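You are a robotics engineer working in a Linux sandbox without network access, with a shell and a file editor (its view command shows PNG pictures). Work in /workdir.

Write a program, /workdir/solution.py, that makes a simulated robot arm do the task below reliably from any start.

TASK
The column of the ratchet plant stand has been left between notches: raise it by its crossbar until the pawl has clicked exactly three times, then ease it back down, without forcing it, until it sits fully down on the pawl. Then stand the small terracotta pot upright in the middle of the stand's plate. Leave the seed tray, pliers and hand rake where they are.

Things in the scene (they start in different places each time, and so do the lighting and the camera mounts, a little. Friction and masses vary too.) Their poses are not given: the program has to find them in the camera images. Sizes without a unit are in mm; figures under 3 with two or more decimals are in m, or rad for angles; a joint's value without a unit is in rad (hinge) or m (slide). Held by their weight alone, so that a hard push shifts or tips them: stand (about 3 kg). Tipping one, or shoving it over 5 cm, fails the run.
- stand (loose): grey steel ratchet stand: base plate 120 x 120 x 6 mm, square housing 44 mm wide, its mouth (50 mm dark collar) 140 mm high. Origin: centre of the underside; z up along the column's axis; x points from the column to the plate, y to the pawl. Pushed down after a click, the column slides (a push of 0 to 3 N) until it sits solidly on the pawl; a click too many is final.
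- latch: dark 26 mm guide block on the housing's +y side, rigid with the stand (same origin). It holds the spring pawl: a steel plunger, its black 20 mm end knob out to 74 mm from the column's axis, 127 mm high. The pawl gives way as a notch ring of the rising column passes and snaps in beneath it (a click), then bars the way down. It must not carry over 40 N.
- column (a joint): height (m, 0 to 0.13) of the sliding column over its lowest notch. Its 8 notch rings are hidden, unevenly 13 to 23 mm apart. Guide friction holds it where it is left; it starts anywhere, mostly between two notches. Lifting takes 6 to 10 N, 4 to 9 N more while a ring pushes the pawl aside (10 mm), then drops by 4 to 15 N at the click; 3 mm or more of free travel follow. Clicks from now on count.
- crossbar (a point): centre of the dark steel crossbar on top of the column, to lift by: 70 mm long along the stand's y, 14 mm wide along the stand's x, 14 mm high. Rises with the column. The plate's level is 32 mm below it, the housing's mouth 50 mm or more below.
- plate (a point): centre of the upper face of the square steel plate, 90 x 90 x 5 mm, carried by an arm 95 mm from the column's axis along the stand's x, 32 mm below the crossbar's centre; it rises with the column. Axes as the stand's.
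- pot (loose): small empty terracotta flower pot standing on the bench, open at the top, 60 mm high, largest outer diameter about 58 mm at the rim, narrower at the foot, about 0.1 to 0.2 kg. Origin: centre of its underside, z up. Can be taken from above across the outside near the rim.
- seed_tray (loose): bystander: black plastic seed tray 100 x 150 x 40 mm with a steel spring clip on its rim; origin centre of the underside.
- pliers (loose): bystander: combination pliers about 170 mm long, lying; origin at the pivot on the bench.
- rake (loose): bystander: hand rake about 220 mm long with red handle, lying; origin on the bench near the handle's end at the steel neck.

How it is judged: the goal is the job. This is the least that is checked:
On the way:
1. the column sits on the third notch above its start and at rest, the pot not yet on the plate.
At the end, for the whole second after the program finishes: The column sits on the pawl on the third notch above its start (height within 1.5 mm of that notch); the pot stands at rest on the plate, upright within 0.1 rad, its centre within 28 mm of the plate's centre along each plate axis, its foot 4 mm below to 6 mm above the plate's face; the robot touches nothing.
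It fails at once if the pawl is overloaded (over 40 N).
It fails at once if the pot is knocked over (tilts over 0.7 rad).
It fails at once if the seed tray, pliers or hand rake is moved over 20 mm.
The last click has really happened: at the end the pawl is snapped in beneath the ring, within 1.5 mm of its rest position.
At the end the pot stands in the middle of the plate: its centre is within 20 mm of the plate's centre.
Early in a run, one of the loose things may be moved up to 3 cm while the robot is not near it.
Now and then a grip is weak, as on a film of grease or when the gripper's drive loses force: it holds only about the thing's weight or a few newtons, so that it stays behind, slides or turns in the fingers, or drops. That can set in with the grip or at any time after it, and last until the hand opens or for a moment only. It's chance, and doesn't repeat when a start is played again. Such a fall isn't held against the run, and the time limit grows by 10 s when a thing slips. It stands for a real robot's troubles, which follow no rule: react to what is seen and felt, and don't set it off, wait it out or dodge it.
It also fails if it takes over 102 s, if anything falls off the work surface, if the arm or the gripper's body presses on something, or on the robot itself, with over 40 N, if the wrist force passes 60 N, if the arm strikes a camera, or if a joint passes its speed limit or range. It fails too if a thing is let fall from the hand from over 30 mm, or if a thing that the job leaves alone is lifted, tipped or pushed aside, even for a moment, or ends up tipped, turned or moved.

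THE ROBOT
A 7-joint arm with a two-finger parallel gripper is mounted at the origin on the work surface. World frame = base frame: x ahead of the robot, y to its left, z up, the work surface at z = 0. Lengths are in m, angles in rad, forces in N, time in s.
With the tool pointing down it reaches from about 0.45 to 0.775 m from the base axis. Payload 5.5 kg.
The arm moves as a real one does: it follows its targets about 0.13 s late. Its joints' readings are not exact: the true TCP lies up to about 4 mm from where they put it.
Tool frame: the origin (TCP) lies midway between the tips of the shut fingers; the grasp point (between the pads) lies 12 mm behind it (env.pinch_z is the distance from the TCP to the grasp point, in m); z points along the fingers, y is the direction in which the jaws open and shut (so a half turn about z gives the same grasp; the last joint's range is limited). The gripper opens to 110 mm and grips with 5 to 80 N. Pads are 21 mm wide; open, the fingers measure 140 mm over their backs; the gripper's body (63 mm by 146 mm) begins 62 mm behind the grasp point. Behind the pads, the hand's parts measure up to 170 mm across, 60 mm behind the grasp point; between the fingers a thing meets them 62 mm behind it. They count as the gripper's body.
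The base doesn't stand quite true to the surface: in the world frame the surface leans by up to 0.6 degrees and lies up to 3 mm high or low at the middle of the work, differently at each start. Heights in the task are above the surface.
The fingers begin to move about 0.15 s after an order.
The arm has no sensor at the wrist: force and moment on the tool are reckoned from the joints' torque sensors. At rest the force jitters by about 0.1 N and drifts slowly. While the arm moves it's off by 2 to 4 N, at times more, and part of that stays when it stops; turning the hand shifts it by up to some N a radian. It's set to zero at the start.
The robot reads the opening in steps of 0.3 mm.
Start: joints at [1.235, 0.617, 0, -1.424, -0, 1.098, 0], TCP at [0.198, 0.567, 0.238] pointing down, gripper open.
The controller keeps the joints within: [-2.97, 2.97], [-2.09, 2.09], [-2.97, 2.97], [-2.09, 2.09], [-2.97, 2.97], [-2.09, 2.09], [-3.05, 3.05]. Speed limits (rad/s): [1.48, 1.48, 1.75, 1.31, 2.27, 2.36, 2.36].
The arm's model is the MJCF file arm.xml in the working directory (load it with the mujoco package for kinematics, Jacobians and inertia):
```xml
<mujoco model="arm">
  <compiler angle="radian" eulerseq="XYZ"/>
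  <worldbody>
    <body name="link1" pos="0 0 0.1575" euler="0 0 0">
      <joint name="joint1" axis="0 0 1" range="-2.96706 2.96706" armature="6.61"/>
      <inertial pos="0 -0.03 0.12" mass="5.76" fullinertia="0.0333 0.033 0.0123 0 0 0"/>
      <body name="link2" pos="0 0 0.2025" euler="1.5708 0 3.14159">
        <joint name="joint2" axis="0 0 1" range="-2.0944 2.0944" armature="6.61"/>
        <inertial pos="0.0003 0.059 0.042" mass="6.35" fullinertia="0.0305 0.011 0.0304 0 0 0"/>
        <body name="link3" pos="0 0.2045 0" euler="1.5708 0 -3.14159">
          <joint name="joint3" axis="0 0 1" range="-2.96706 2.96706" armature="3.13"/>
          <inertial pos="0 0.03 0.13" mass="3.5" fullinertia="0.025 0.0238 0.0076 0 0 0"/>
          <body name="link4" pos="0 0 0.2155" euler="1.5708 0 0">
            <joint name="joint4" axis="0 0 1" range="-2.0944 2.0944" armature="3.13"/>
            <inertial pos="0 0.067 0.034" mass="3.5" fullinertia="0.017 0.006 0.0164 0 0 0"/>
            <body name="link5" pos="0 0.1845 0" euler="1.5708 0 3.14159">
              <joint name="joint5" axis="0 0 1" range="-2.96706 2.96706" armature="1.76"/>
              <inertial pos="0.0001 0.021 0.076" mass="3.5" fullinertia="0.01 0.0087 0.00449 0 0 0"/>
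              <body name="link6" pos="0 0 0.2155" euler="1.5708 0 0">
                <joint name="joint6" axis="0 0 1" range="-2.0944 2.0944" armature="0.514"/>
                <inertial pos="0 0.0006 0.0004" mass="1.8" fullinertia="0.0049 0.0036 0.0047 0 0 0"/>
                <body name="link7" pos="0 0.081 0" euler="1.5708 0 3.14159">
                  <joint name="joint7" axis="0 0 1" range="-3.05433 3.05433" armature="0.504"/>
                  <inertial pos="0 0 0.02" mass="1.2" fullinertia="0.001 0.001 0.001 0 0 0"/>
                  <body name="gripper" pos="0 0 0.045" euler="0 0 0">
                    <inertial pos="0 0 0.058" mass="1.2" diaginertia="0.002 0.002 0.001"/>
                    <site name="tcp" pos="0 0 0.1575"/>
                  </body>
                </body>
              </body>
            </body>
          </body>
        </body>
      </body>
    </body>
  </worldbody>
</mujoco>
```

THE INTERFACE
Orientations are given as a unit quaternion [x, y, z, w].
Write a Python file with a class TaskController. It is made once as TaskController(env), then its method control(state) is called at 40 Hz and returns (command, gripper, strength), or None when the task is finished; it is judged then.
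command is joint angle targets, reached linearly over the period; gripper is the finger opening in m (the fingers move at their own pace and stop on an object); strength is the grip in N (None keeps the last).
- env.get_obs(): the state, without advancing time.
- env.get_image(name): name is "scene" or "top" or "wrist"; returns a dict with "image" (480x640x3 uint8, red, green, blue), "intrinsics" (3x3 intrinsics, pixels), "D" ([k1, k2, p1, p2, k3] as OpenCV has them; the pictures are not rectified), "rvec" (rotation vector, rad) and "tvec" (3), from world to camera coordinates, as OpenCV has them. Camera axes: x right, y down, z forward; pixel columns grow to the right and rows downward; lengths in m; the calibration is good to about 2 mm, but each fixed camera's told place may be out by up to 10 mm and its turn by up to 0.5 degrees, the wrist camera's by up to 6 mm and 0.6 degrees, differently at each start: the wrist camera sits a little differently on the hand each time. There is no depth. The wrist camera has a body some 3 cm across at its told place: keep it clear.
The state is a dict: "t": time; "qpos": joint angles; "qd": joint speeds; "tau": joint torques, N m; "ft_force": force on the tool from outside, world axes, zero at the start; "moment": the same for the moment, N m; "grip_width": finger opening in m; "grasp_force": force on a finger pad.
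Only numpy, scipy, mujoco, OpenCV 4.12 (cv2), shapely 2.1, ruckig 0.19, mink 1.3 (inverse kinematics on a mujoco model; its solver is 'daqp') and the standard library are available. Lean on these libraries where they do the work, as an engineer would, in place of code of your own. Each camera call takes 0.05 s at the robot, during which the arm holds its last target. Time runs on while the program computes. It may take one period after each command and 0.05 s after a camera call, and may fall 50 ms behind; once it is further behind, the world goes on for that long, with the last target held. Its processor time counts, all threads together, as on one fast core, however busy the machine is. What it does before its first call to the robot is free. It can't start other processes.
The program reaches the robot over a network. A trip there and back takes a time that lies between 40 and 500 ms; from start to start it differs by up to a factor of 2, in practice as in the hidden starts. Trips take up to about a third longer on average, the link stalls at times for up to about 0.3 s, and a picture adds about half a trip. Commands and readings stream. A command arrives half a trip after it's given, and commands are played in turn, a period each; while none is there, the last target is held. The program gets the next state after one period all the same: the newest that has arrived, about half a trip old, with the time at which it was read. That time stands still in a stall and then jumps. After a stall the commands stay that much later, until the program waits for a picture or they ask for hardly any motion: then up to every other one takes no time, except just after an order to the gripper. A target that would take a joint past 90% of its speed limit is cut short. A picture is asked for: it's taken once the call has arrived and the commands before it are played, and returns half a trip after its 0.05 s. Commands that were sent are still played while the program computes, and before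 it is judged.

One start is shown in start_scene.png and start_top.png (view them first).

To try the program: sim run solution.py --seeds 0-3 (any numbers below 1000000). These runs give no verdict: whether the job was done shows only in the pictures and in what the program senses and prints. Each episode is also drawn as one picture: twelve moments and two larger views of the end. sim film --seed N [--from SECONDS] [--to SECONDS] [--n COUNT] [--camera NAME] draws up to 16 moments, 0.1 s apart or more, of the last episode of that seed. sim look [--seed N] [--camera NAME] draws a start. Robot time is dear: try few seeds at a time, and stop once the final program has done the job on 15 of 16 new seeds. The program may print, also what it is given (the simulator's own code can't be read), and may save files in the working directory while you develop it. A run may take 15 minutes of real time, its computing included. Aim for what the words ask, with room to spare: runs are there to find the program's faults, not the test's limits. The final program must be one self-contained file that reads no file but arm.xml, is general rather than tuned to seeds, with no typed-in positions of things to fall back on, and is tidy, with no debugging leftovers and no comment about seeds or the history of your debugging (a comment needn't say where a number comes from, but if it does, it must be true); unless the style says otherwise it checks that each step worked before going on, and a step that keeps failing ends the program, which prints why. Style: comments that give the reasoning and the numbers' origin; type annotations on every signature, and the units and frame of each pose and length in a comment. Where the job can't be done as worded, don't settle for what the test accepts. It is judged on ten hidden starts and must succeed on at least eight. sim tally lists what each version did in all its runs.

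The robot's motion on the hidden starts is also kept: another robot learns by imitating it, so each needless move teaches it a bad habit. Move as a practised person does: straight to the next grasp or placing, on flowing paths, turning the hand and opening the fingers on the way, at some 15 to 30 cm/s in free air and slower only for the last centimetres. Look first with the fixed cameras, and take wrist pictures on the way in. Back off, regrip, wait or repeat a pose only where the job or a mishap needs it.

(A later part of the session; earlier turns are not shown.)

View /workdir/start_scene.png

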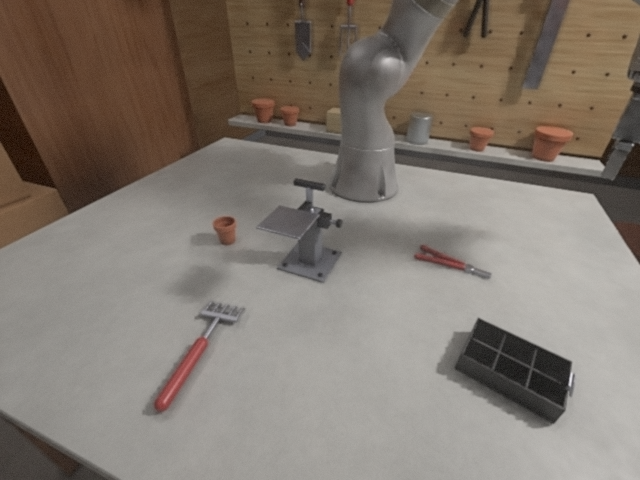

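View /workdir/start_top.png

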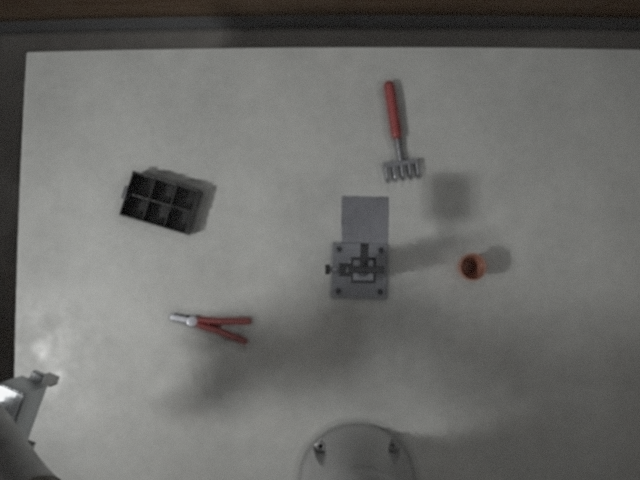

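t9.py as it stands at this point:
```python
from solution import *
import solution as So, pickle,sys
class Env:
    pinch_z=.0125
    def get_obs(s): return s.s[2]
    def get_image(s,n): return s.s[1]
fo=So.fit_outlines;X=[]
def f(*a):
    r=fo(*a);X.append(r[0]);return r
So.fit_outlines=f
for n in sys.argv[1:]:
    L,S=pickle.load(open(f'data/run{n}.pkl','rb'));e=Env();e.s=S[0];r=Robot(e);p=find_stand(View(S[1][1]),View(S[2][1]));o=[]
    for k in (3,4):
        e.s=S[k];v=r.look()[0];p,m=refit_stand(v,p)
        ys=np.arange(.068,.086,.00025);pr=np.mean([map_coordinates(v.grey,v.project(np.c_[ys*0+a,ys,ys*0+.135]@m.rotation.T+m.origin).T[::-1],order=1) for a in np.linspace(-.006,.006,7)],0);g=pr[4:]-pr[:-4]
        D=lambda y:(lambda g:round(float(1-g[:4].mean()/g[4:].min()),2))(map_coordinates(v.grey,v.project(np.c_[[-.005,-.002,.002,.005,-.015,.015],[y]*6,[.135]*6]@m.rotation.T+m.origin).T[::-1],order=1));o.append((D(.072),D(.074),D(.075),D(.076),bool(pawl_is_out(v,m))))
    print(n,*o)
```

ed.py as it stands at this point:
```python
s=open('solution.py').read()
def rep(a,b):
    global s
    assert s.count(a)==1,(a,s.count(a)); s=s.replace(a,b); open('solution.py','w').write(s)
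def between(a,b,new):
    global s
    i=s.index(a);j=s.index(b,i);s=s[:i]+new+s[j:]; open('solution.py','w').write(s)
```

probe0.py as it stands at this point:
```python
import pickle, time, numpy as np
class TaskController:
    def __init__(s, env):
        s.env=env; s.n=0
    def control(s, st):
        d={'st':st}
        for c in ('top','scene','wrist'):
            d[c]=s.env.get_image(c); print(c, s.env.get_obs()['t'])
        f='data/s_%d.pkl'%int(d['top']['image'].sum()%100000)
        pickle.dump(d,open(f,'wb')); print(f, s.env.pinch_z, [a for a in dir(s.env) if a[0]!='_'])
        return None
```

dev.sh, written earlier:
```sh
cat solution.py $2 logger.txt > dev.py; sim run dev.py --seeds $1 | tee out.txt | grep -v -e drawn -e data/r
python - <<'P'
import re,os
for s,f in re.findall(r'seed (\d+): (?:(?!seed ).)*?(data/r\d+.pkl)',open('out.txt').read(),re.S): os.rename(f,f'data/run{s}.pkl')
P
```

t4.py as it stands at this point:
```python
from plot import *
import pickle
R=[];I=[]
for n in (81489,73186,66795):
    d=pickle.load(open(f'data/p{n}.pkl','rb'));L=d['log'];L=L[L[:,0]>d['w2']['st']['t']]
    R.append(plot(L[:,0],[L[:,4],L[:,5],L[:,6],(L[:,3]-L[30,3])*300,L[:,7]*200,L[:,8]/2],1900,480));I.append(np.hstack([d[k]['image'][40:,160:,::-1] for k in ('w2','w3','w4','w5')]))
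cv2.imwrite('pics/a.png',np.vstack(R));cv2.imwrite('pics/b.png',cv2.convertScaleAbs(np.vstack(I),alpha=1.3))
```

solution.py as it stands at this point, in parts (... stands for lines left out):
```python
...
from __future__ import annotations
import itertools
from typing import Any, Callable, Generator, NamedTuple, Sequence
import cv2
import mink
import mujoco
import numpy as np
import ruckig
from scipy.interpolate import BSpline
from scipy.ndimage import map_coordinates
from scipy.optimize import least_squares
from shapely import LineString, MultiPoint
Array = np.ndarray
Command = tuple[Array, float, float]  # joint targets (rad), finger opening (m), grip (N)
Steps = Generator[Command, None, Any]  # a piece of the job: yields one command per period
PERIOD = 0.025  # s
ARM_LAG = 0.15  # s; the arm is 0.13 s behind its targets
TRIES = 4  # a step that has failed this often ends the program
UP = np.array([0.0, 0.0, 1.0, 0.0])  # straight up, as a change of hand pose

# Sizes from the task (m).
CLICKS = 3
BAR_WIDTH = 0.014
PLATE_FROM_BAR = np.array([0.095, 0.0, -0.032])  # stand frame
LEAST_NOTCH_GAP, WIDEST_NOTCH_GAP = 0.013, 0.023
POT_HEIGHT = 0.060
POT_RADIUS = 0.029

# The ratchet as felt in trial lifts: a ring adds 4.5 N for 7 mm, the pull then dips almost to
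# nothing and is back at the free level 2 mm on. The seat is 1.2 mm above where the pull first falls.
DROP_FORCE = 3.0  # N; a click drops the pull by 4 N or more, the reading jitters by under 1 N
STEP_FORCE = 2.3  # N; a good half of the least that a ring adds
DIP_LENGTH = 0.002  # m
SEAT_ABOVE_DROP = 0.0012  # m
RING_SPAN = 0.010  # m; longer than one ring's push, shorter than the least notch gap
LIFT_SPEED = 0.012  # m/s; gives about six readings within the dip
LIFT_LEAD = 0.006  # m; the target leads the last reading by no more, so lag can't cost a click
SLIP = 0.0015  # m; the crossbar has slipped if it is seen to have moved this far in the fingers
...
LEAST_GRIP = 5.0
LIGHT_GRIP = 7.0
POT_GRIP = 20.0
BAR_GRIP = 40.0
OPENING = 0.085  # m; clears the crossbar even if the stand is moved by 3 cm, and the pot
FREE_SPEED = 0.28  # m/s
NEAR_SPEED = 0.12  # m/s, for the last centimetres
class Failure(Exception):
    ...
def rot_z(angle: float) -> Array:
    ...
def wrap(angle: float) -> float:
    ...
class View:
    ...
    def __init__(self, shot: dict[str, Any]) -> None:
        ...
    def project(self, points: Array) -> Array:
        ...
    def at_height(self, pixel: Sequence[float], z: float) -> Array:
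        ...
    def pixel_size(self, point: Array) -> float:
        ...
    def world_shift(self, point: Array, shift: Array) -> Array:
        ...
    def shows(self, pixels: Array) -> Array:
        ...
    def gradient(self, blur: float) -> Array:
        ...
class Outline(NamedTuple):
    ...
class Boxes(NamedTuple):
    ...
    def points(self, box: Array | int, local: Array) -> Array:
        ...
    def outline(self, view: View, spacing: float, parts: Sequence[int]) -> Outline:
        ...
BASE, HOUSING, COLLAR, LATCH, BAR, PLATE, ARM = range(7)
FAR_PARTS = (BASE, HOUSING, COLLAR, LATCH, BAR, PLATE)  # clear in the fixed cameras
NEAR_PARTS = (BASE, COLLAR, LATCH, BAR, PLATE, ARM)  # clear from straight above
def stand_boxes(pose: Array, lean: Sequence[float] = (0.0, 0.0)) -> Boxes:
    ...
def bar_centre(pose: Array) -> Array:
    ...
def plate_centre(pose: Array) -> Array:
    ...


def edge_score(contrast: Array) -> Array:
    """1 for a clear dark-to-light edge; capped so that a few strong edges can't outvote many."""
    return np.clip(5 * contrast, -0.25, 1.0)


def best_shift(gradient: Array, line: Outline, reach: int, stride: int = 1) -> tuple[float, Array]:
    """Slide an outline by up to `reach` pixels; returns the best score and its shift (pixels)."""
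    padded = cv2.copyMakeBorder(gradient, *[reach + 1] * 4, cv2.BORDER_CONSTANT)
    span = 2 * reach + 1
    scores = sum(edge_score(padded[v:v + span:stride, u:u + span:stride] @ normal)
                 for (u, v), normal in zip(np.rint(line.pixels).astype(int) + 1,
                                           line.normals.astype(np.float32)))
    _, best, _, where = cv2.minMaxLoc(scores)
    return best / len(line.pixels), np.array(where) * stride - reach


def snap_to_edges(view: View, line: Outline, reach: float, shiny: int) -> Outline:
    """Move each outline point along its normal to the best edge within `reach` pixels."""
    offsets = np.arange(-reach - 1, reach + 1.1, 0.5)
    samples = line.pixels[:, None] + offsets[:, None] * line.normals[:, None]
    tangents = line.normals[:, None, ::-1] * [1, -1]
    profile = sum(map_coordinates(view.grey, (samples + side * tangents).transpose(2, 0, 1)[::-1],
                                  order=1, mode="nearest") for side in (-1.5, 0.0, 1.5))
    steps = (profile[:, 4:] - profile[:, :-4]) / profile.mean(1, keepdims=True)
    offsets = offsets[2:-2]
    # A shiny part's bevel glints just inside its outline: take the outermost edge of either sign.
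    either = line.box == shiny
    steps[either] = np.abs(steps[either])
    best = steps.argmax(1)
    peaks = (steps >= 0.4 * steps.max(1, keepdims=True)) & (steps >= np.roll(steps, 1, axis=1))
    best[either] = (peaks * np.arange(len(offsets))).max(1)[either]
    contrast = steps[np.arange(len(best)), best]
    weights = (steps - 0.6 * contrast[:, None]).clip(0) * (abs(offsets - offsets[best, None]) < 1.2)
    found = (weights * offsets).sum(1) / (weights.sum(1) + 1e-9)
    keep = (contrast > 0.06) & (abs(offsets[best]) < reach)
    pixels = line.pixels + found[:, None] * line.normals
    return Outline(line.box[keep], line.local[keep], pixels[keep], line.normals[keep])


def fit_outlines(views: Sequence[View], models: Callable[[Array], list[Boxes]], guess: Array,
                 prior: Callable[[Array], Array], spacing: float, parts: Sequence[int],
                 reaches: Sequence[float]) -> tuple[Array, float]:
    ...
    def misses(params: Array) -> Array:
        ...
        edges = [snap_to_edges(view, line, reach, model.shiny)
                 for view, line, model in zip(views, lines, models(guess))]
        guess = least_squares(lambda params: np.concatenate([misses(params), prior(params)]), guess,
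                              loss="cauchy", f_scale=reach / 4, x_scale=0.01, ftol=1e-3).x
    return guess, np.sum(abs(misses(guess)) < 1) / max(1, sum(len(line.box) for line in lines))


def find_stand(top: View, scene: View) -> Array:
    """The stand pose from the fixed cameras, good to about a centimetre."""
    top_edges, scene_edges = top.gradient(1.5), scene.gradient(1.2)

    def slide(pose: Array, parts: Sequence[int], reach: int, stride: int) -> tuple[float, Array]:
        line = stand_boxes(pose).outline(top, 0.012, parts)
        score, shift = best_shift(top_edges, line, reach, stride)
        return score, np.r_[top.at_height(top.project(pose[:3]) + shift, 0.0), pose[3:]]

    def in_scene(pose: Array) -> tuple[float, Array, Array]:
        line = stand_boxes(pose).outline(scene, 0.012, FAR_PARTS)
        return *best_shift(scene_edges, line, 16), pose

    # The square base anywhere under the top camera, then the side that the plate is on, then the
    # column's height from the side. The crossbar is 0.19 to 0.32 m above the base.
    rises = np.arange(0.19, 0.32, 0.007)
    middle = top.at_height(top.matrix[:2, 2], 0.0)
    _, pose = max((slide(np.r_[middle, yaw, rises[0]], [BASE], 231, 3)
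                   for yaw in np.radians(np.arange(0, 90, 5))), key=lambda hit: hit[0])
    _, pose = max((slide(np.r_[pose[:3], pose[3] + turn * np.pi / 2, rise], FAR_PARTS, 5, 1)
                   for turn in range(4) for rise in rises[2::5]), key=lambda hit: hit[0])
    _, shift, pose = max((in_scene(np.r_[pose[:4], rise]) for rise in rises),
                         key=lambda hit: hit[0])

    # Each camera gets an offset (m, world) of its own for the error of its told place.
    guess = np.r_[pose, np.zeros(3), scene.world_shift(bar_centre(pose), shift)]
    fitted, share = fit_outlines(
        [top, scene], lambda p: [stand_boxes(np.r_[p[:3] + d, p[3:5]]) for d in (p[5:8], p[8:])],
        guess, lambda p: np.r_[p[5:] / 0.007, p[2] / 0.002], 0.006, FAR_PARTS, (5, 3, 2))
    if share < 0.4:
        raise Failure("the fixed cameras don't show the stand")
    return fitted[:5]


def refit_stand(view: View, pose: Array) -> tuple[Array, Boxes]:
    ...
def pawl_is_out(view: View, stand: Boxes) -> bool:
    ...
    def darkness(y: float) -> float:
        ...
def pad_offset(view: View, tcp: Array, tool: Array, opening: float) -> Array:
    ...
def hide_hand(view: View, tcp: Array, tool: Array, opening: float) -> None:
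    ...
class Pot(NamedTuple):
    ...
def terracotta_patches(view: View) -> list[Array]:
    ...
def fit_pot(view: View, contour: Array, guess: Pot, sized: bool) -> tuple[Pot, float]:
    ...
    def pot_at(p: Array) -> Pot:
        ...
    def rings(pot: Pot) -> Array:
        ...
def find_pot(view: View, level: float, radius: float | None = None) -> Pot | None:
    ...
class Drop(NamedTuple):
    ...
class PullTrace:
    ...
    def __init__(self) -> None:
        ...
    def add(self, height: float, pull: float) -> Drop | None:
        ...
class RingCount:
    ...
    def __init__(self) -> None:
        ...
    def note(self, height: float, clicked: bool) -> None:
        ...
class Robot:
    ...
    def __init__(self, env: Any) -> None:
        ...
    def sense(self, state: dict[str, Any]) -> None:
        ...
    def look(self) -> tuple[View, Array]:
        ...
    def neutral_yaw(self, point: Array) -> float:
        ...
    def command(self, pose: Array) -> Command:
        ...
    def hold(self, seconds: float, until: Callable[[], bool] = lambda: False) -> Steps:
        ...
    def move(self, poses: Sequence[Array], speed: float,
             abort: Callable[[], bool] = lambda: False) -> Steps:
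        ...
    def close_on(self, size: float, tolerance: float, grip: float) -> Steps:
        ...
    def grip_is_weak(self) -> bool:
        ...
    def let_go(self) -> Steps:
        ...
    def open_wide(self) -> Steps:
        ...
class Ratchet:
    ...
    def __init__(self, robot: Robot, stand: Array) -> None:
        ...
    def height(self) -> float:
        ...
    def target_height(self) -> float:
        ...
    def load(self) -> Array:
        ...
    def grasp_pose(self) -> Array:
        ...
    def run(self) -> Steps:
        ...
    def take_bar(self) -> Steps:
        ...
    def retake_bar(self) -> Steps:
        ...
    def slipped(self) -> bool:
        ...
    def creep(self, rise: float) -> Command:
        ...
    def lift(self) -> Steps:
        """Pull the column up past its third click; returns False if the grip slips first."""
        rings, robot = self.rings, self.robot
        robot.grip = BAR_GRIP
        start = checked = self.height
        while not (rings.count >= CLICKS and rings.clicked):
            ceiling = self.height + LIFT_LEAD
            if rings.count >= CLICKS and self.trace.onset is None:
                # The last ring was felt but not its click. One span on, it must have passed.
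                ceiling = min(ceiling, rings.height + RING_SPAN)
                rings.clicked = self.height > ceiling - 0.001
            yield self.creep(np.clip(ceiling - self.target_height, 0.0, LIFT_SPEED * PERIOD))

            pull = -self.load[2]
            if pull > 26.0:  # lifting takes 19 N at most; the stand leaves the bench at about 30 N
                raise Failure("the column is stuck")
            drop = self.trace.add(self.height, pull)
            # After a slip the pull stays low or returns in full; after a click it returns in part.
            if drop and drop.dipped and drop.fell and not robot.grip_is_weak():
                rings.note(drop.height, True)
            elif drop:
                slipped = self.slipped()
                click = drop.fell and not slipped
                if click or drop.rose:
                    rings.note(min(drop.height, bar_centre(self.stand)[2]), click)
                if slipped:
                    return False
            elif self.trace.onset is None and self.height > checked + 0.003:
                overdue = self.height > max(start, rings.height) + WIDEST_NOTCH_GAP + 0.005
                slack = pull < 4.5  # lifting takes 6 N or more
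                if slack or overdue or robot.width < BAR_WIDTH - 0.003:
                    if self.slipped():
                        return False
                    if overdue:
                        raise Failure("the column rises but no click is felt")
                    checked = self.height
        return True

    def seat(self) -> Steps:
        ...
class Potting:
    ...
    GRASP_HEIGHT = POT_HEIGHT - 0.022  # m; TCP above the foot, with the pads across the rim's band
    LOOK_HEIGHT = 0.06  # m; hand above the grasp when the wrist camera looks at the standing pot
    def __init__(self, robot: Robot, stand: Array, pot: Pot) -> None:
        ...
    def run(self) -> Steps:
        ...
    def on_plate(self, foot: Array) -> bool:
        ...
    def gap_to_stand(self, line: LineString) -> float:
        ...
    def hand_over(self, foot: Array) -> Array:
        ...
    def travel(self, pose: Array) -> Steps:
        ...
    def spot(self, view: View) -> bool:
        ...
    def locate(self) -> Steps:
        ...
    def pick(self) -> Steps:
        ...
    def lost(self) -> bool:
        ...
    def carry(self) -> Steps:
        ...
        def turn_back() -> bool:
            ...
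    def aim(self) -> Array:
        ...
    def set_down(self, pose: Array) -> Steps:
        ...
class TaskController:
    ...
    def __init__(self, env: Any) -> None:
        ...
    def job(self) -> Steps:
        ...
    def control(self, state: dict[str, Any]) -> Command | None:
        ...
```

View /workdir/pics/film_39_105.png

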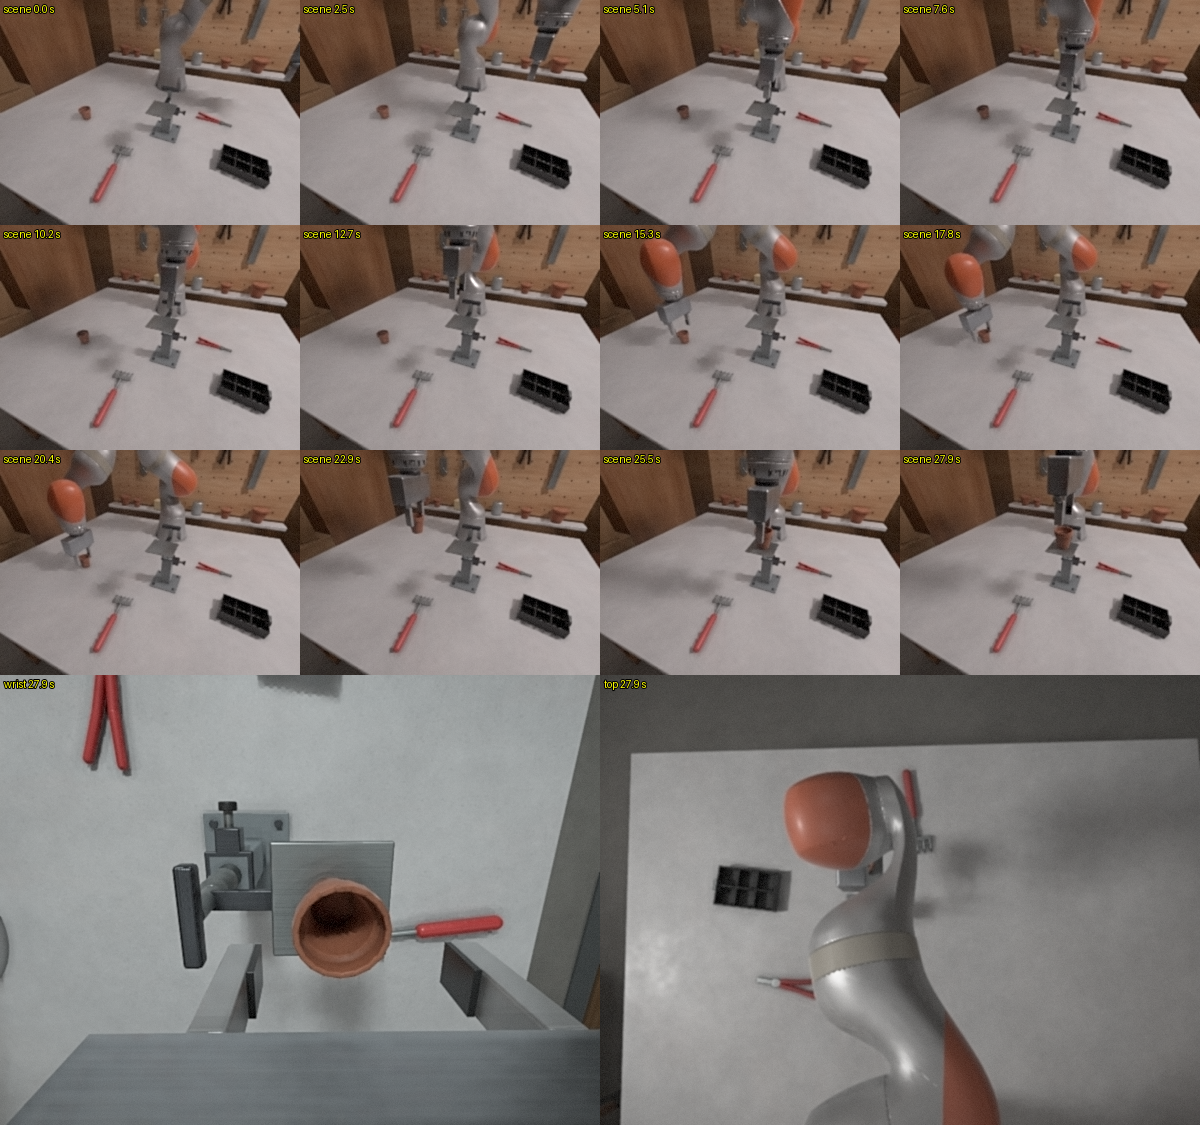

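```bash
cd /workdir; sim run solution.py --seeds 108-115 | tee v2.txt | grep -v drawn; python - <<'E'
import re,cv2,numpy as np
F=re.findall(r'picture: (\S+)',open('v1.txt').read()+open('v2.txt').read());T=[]
for f in F:
    im=cv2.imread(f);T.append(np.hstack([np.vstack([im[50:225,50:300],im[500:675,950:1200]]),im[750:1100,160:420]]))
cv2.imwrite('pics/a.png',np.vstack([np.hstack(T[i:i+4]) for i in range(0,16,4)]))
E
```

View /workdir/pics/a.png

```text
seed 108: ran (23.22 s, 0.42 s of it while the program computed)
  peaks (forces smoothed over 0.04 s; joint_speed as a share of its limit): {'wrist_N': 13.13, 'joint_speed': 0.4}
  printed:
    a ring is already holding the pawl aside
    holding the crossbar at 205.0 mm
    click 2 with the crossbar at 226.5 mm
    click 3 with the crossbar at 249.3 mm
    the column sits on the pawl, crossbar at 250.5 mm
    the pot stands 1 mm from the middle of the plate
    done
seed 109: ran (22.64 s, 0.36 s of it while the program computed)
  peaks (forces smoothed over 0.04 s; joint_speed as a share of its limit): {'wrist_N': 14.44, 'joint_speed': 0.41}
  printed:
    holding the crossbar at 236.2 mm
    click 1 with the crossbar at 254.3 mm
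    click 2 with the crossbar at 267.0 mm
    click 3 with the crossbar at 281.2 mm
    the column sits on the pawl, crossbar at 282.7 mm
    the pot stands 2 mm from the middle of the plate
    done
seed 110: ran (23.56 s, 0.45 s of it while the program computed)
  peaks (forces smoothed over 0.04 s; joint_speed as a share of its limit): {'wrist_N': 13.53, 'joint_speed': 0.4}
  printed:
    a ring is already holding the pawl aside
    holding the crossbar at 207.2 mm
    click 2 with the crossbar at 228.3 mm
    click 3 with the crossbar at 251.4 mm
    the column sits on the pawl, crossbar at 252.7 mm
    the pot stands 0 mm from the middle of the plate
    done
seed 111: ran (21.14 s, 0.35 s of it while the program computed)
  peaks (forces smoothed over 0.04 s; joint_speed as a share of its limit): {'wrist_N': 14.78, 'joint_speed': 0.45}
  printed:
    holding the crossbar at 246.8 mm
    click 1 with the crossbar at 253.6 mm
    click 2 with the crossbar at 266.4 mm
    click 3 with the crossbar at 280.5 mm
    the column sits on the pawl, crossbar at 282.1 mm
    the pot stands 2 mm from the middle of the plate
    done
seed 112: ran (25.05 s, 0.39 s of it while the program computed)
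  peaks (forces smoothed over 0.04 s; joint_speed as a share of its limit): {'wrist_N': 13.33, 'joint_speed': 0.42}
  printed:
    holding the crossbar at 191.3 mm
    click 1 with the crossbar at 203.2 mm
    click 2 with the crossbar at 224.3 mm
    click 3 with the crossbar at 247.4 mm
    the column sits on the pawl, crossbar at 248.7 mm
    the pot stands 1 mm from the middle of the plate
    done
seed 113: ran (22.07 s, 0.28 s of it while the program computed)
  peaks (forces smoothed over 0.04 s; joint_speed as a share of its limit): {'wrist_N': 14.23, 'joint_speed': 0.45}
  printed:
    holding the crossbar at 224.5 mm
    click 1 with the crossbar at 231.5 mm
    click 2 with the crossbar at 254.2 mm
    click 3 with the crossbar at 267.3 mm
    the column sits on the pawl, crossbar at 268.9 mm
    the pot stands 3 mm from the middle of the plate
    done
seed 114: ran (2.03 s, 0.23 s of it while the program computed)
  peaks (forces smoothed over 0.04 s; joint_speed as a share of its limit): {'wrist_N': 0.03, 'joint_speed': 0.0}
  printed:
    stopped: the fixed cameras don't show the stand
seed 115: ran (24.07 s, 0.49 s of it while the program computed)
  peaks (forces smoothed over 0.04 s; joint_speed as a share of its limit): {'wrist_N': 14.73, 'joint_speed': 0.4}
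  printed:
    holding the crossbar at 185.1 mm
    click 1 with the crossbar at 202.8 mm
    click 2 with the crossbar at 223.7 mm
    click 3 with the crossbar at 247.1 mm
    the column sits on the pawl, crossbar at 248.2 mm
    the pot stands 2 mm from the middle of the plate
    done
8 run
Traceback (most recent call last):
  File "<stdin>", line 5, in <module>
ValueError: all the input array dimensions except for the concatenation axis must match exactly, but along dimension 1, the array at index 0 has size 2040 and the array at index 3 has size 1530
```

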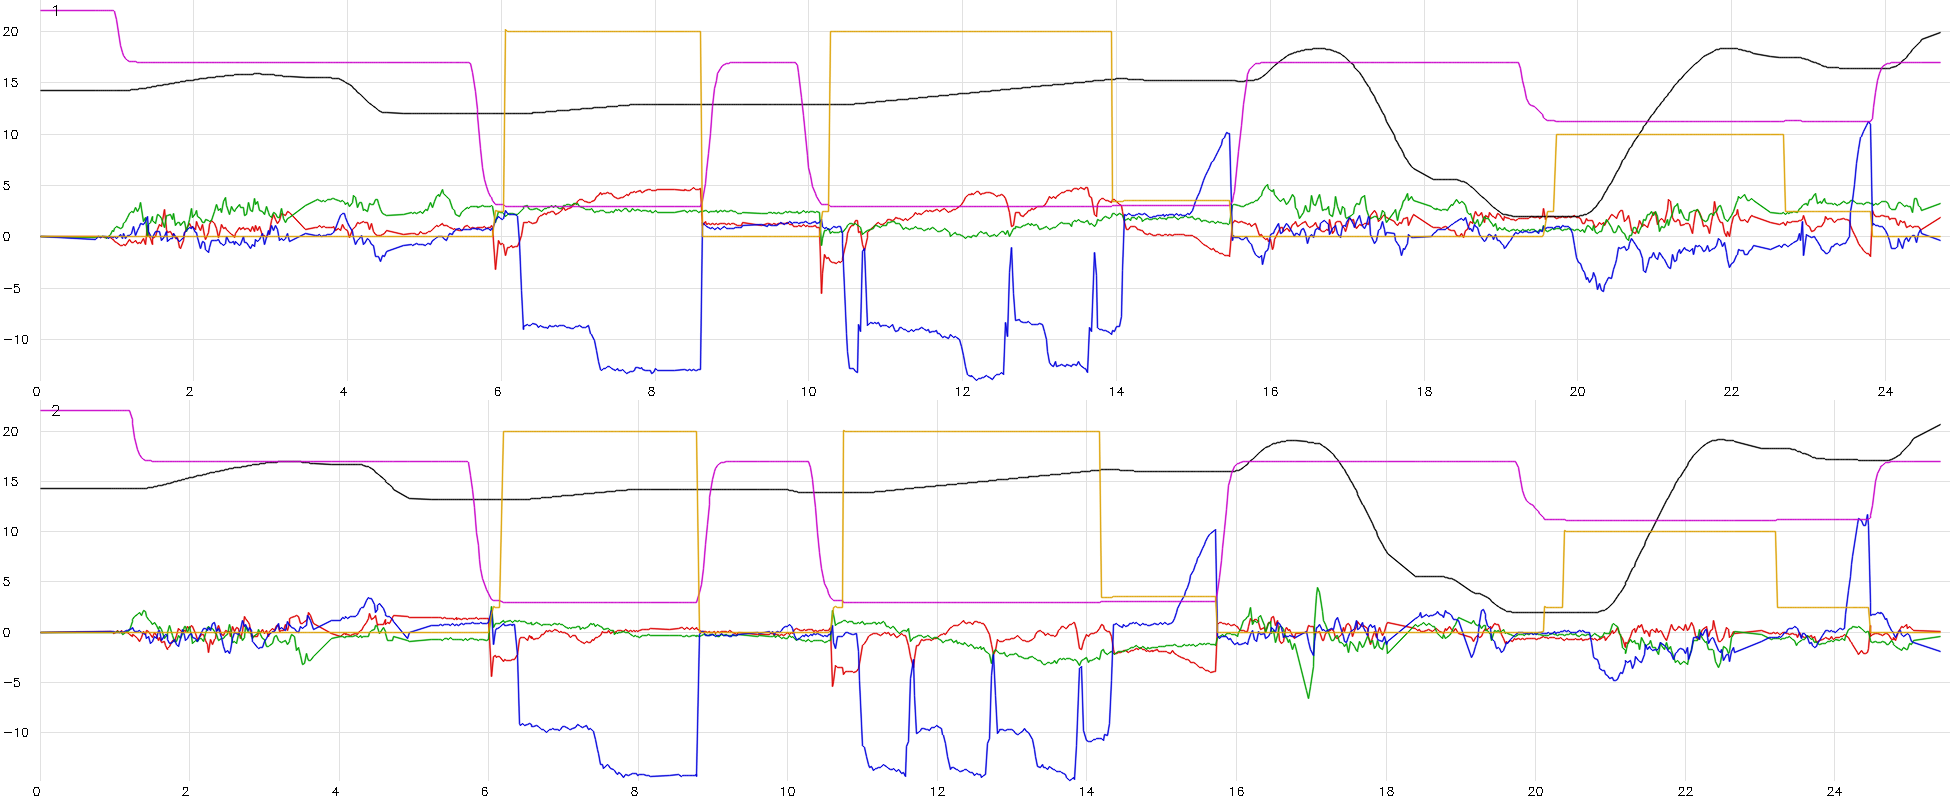

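```bash
cd /workdir; bash dev.sh 114; bash dev.sh 110; python t9.py 110;  python - <<'E'
import pickle,cv2,numpy as np
np.set_printoptions(suppress=True,linewidth=200)
L,S=pickle.load(open('data/run110.pkl','rb'));i=np.argmax(L[:,8]>2)
print(' '.join('%.1f:%.1f'%(l[3]*1e3+12.5,l[6]) for l in L[i-2:i+45]))
L,T=pickle.load(open('data/run114.pkl','rb'))
cv2.imwrite('pics/a.png',np.hstack([T[1][1]['image'],T[2][1]['image'],S[4][1]['image']])[:,:,::-1])
E
```

View /workdir/pics/a.png

```text
seed 114: ran (2.07 s, 0.08 s of it while the program computed)
  peaks (forces smoothed over 0.04 s; joint_speed as a share of its limit): {'wrist_N': 0.03, 'joint_speed': 0.0}
  printed:
      [0.79]  [0.28]stopped: the fixed cameras don't show the stand
1 run
seed 110: ran (23.89 s, 0.68 s of it while the program computed)
  peaks (forces smoothed over 0.04 s; joint_speed as a share of its limit): {'wrist_N': 13.56, 'joint_speed': 0.4}
  printed:
      [0.88]  [0.82]  pot (array([ 0.4441, -0.2706,  0.    ]), 0.0259)
      [0.83]  stand [ 0.5207  0.0459 -0.0046  0.0141  0.2116] bar 0.207
      [0.76]  stand [ 0.5211  0.0456 -0.0042  0.0134  0.2113] bar 0.2071
    a ring is already holding the pawl aside
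    holding the crossbar at 207.0 mm
      [0.74]  stand [ 0.5213  0.0457 -0.0046  0.0127  0.2163] bar 0.2118
    click 2 with the crossbar at 228.1 mm
    click 3 with the crossbar at 251.2 mm
    the column sits on the pawl, crossbar at 252.6 mm
      pot None
      pot (array([ 0.4429, -0.2882, -0.0046]), 0.0286)
      [0.66]  stand [ 0.5198  0.0448 -0.0029  0.0144  0.2561] bar 0.2532
      pot (array([0.6148, 0.0458, 0.2423]), 0.0288)
      pot (array([0.6146, 0.0457, 0.2206]), 0.029)
    the pot stands 0 mm from the middle of the plate
    done
1 run
110 (0.64, 0.64, 0.65, 0.67, True) (0.66, 0.65, 0.66, 0.65, True)
207.1:1.2 207.1:1.1 207.0:3.1 207.0:2.9 207.0:2.4 207.0:2.6 207.0:2.6 207.0:2.6 207.0:2.5 207.0:3.2 207.0:3.0 207.0:2.9 207.0:2.8 207.0:3.0 207.0:2.8 207.0:2.8 207.0:2.7 207.0:2.0 207.0:-1.7 207.1:-7.6 207.1:-8.9 207.3:-9.1 207.5:-8.8 207.8:-5.3 208.1:0.7 208.2:0.7 208.6:-3.5 208.8:-8.5 209.1:-8.7 209.4:-8.6 209.7:-8.6 213.0:-8.5 213.3:-8.5 213.3:-8.5 213.3:-8.6 213.3:-8.5 213.3:-8.5 213.3:-8.4 213.3:-8.6 213.4:-8.7 213.4:-8.8 213.6:-8.9 213.8:-9.1 214.0:-8.9 214.3:-8.7 214.5:-8.9 214.8:-8.9
```

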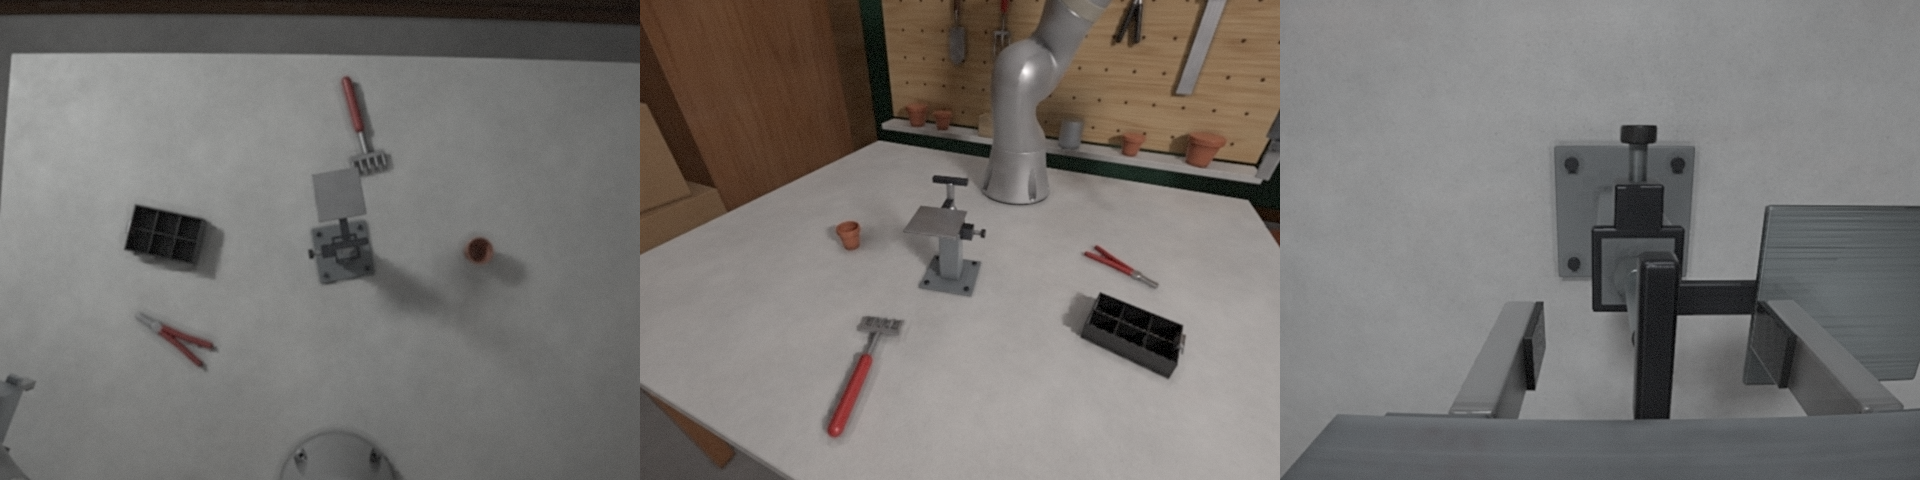

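```bash
cd /workdir; cat > t10.py <<'E'
from solution import *
import solution as So,pickle
L,T=pickle.load(open('data/run114.pkl','rb'));b=So.best_shift
def f(g,l,r,s=1):
    o=b(g,l,r,s);print(r,round(o[0],2),o[1],end=' | ');return o
So.best_shift=f
try: print(find_stand(View(T[1][1]),View(T[2][1])))
except Failure as e: print(e)
E
python t10.py
```

```text
231 0.73 [-171    9] | 231 0.85 [15 24] | 231 0.94 [15 24] | 231 0.88 [15 24] | 231 0.79 [15 24] | 231 0.63 [12 24] | 231 0.58 [ 9 27] | 231 0.57 [-168   18] | 231 0.62 [15 27] | 231 0.59 [15 27] | 231 0.58 [-171    9] | 231 0.63 [-168    6] | 231 0.69 [-150   12] | 231 0.79 [-153   12] | 231 0.85 [-171    9] | 231 0.91 [-153   12] | 231 0.93 [-153   12] | 231 0.97 [-159   12] | 5 0.42 [-3 -1] | 5 0.49 [-2 -1] | 5 0.45 [5 1] | 5 0.41 [5 1] | 5 0.3 [0 4] | 5 0.25 [0 4] | 5 0.25 [0 4] | 5 0.25 [4 1] | 5 0.52 [2 1] | 5 0.49 [-4  3] | 5 0.47 [3 5] | 5 0.4 [4 5] | 5 0.36 [0 4] | 5 0.32 [-1  4] | 5 0.32 [-1 -1] | 5 0.31 [-2 -1] | 16 0.26 [-11  -6] | 16 0.27 [-11  -7] | 16 0.29 [-11  -7] | 16 0.29 [-11  -6] | 16 0.27 [6 4] | 16 0.28 [-11  -7] | 16 0.29 [-11  -7] | 16 0.29 [-11  -7] | 16 0.29 [-11  -6] | 16 0.29 [-11  -6] | 16 0.28 [-11  -6] | 16 0.28 [-11  -6] | 16 0.27 [-11  -6] | 16 0.26 [-11  -7] | 16 0.27 [-11  -7] | 16 0.27 [-11  -6] | 16 0.28 [-11  -6] | 16 0.28 [-11  -6] | 16 0.32 [-11  -7] | the fixed cameras don't show the stand
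```

```bash
cd /workdir; python - <<'E'
from ed import *
between("def best_shift","def snap_to_edges",'''def shift_scores(gradient: Array, line: Outline, reach: int, stride: int = 1) -> Array:
    """Map of an outline's edge score as it is slid by -reach to reach pixels both ways."""
    padded = cv2.copyMakeBorder(gradient, *[reach + 1] * 4, cv2.BORDER_CONSTANT)
    span = 2 * reach + 1
    return sum(edge_score(padded[v:v + span:stride, u:u + span:stride] @ normal)
               for (u, v), normal in zip(np.rint(line.pixels).astype(int) + 1,
                                         line.normals.astype(np.float32))) / len(line.pixels)


def best_shift(gradient: Array, line: Outline, reach: int) -> tuple[float, Array]:
    """Slide an outline by up to `reach` pixels; returns the best score and its shift (pixels)."""
    _, best, _, where = cv2.minMaxLoc(shift_scores(gradient, line, reach))
    return best, np.array(where) - reach


''')
between("def find_stand","    # Each camera gets",'''def dark_squares(top: View, gradient: Array) -> list[Array]:
    """The four places [x, y, z, yaw] (world) under the top camera that look most like the base."""
    reach, stride = 231, 3  # pixels; the picture's whole height
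    middle = top.at_height(top.matrix[:2, 2], 0.0)
    yaws = np.radians(np.arange(0, 90, 5))
    lines = [stand_boxes(np.r_[middle, yaw, RISES[0]]).outline(top, 0.012, [BASE]) for yaw in yaws]
    scores = np.array([shift_scores(gradient, line, reach, stride) for line in lines])
    best, places = scores.max(0), []
    for _ in range(4):
        u, v = cv2.minMaxLoc(best)[3]
        pixel = top.matrix[:2, 2] + np.array([u, v]) * stride - reach
        places.append(np.r_[top.at_height(pixel, 0.0), yaws[scores[:, v, u].argmax()]])
        cv2.circle(best, (u, v), 10, -1.0, cv2.FILLED)  # half the base's width
    return places


def find_stand(top: View, scene: View) -> Array:
    """The stand pose from the fixed cameras, good to about a centimetre."""
    top_edges, scene_edges = top.gradient(1.5), scene.gradient(1.2)

    def in_top(pose: Array) -> tuple[float, Array]:
        score, shift = best_shift(top_edges, stand_boxes(pose).outline(top, 0.012, FAR_PARTS), 5)
        return score, np.r_[top.at_height(top.project(pose[:3]) + shift, 0.0), pose[3:]]

    def in_scene(pose: Array) -> tuple[float, Array, Array]:
        line = stand_boxes(pose).outline(scene, 0.012, FAR_PARTS)
        return *best_shift(scene_edges, line, 16), pose

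    # The seed tray passes for a dark square too. The whole outline tells the two apart and shows
    # which side the plate is on; the column's height then shows from the side.
    _, pose = max((in_top(np.r_[place[:3], place[3] + turn * np.pi / 2, rise])
                   for place in dark_squares(top, top_edges)
                   for turn in range(4) for rise in RISES[2::5]), key=lambda hit: hit[0])
    _, shift, pose = max((in_scene(np.r_[pose[:4], rise]) for rise in RISES),
                         key=lambda hit: hit[0])

''')
rep("POT_HEIGHT = 0.060","RISES = np.arange(0.19, 0.32, 0.007)  # the crossbar's range above the base, in steps for searching\nPOT_HEIGHT = 0.060")
rep('''            if drop and drop.dipped and drop.fell and not robot.grip_is_weak():
''','''            # Only a pawl that was left on a ring's crest clicks with nothing but the dip.
            on_crest = drop and not rings.clicked and drop.height < start + DIP_LENGTH
            if drop and drop.dipped and (drop.fell or on_crest) and not robot.grip_is_weak():
''')
E
python mc.py | tail -1; mkdir -p data/old; sim run probe0.py --seeds 200-219 | tail -1
cat > t11.py <<'E'
from solution import *
import solution as So,pickle,glob,time
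cv2.setNumThreads(1);np.set_printoptions(precision=3,suppress=True)
fo=So.fit_outlines;X=[];b=So.best_shift;B=[];fp=So.fit_pot;P=[]
So.fit_outlines=lambda *a:(X.append(fo(*a)),X[-1])[1]
So.best_shift=lambda *a:(B.append(b(*a)),B[-1])[1]
So.fit_pot=lambda *a:(P.append(fp(*a)),P[-1])[1]
D=[pickle.load(open(f,'rb')) for f in glob.glob('data/s*.pkl')]
L,T=pickle.load(open('data/run114.pkl','rb'));D.append({'st':T[0][2],**{t[0]:t[1] for t in T[:3]}})
class E:
    def get_obs(s): return d['st']
    def get_image(s,n): return d[n]
for d in D:
    r=Robot(E());pad=X[-1][1];ps=B[-1];B.clear();P.clear();t=time.time();p=find_stand(View(d['top']),View(d['scene']));t=time.time()-t;pot=find_pot(View(d['top']),0)
    s=np.sort(np.array([x[0] for x in B[:64]]).reshape(16,4).max(1))[::-1];sc=max(B[64:],key=lambda x:x[0])
    print(p,'top %.2f/%.2f scene %.2f'%(s[0],s[1],sc[0]),sc[1],'share %.2f pad %.2f'%(X[-1][1],pad),ps[1],'pot',pot.foot[:2],'%.4f %.2f  %.2fs'%(pot.radius,P[-1][1]*1e3,t))
E
OMP_NUM_THREADS=1 python t11.py
```

```text
6 0.09688581314878893 14.0
20 run
[ 0.529  0.055 -0.     0.078  0.245] top 0.87/0.61 scene 0.80 [0 1] share 0.76 pad 0.70 [-7  3] pot [ 0.469 -0.281] 0.0273 0.54  0.34s
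[ 0.514  0.089 -0.     6.085  0.197] top 0.90/0.58 scene 0.83 [0 0] share 0.79 pad 0.84 [  2 -11] pot [ 0.499 -0.352] 0.0266 0.68  0.34s
[0.508 0.034 0.    6.049 0.218] top 0.78/0.59 scene 0.80 [-11   0] share 0.79 pad 0.55 [0 5] pot [ 0.53 -0.29] 0.0272 0.58  0.35s
[ 0.512  0.03  -0.     6.126  0.261] top 0.79/0.58 scene 0.81 [1 3] share 0.75 pad 0.80 [-3 -6] pot [ 0.556 -0.247] 0.0249 2.25  0.36s
[ 0.528  0.072 -0.     0.041  0.261] top 0.91/0.62 scene 0.78 [1 0] share 0.80 pad 0.81 [ 6 -1] pot [ 0.56  -0.238] 0.0264 0.59  0.38s
[0.467 0.047 0.    5.853 0.202] top 0.70/0.55 scene 0.80 [ 6 -5] share 0.73 pad 0.78 [-3  5] pot [ 0.553 -0.281] 0.0239 1.12  0.39s
[0.528 0.064 0.    0.13  0.203] top 0.84/0.58 scene 0.76 [ 5 -1] share 0.81 pad 0.81 [ 5 -1] pot [ 0.475 -0.353] 0.0260 0.62  0.40s
[0.491 0.019 0.    6.186 0.263] top 0.79/0.60 scene 0.88 [-1 -1] share 0.82 pad 0.78 [5 4] pot [ 0.539 -0.321] 0.0253 0.67  0.38s
[ 0.522  0.004 -0.     6.009  0.224] top 0.88/0.62 scene 0.81 [-1 -4] share 0.80 pad 0.74 [-9 -8] pot [ 0.512 -0.345] 0.0268 0.65  0.40s
[0.493 0.105 0.    6.033 0.215] top 0.88/0.61 scene 0.79 [ 3 -2] share 0.81 pad 0.86 [-6  4] pot [ 0.451 -0.256] 0.0273 0.56  0.37s
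[0.487 0.012 0.    0.254 0.205] top 0.79/0.52 scene 0.75 [ 5 -3] share 0.79 pad 0.83 [-9 17] pot [ 0.578 -0.284] 0.0264 0.92  0.26s
[0.459 0.044 0.    0.067 0.25 ] top 0.87/0.61 scene 0.80 [ 0 -1] share 0.79 pad 0.82 [-11 -10] pot [ 0.554 -0.325] 0.0263 0.83  0.29s
[ 0.493  0.089 -0.     6.028  0.194] top 0.78/0.58 scene 0.80 [4 0] share 0.83 pad 0.51 [-3  4] pot [ 0.465 -0.33 ] 0.0270 0.69  0.27s
[ 0.449  0.027 -0.     0.362  0.226] top 0.80/0.55 scene 0.82 [-2  5] share 0.80 pad 0.81 [ 2 -4] pot [ 0.57  -0.365] 0.0247 0.59  0.25s
[ 0.498  0.019 -0.     0.436  0.205] top 0.74/0.51 scene 0.90 [-1  1] share 0.83 pad 0.80 [3 3] pot [ 0.454 -0.331] 0.0235 0.83  0.23s
[ 0.492  0.062 -0.     5.993  0.239] top 0.91/0.62 scene 0.81 [4 0] share 0.81 pad 0.76 [-6 -3] pot [ 0.513 -0.324] 0.0262 1.21  0.24s
[0.473 0.033 0.    0.176 0.215] top 0.90/0.56 scene 0.82 [0 1] share 0.80 pad 0.87 [-10  14] pot [ 0.528 -0.253] 0.0276 0.54  0.24s
Traceback (most recent call last):
  File "/workdir/t11.py", line 16, in <module>
    print(p,'top %.2f/%.2f scene %.2f'%(s[0],s[1],sc[0]),sc[1],'share %.2f pad %.2f'%(X[-1][1],pad),ps[1],'pot',pot.foot[:2],'%.4f %.2f  %.2fs'%(pot.radius,P[-1][1]*1e3,t))
                                                                                                                ^^^^^^^^
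AttributeError: 'NoneType' object has no attribute 'foot'
```

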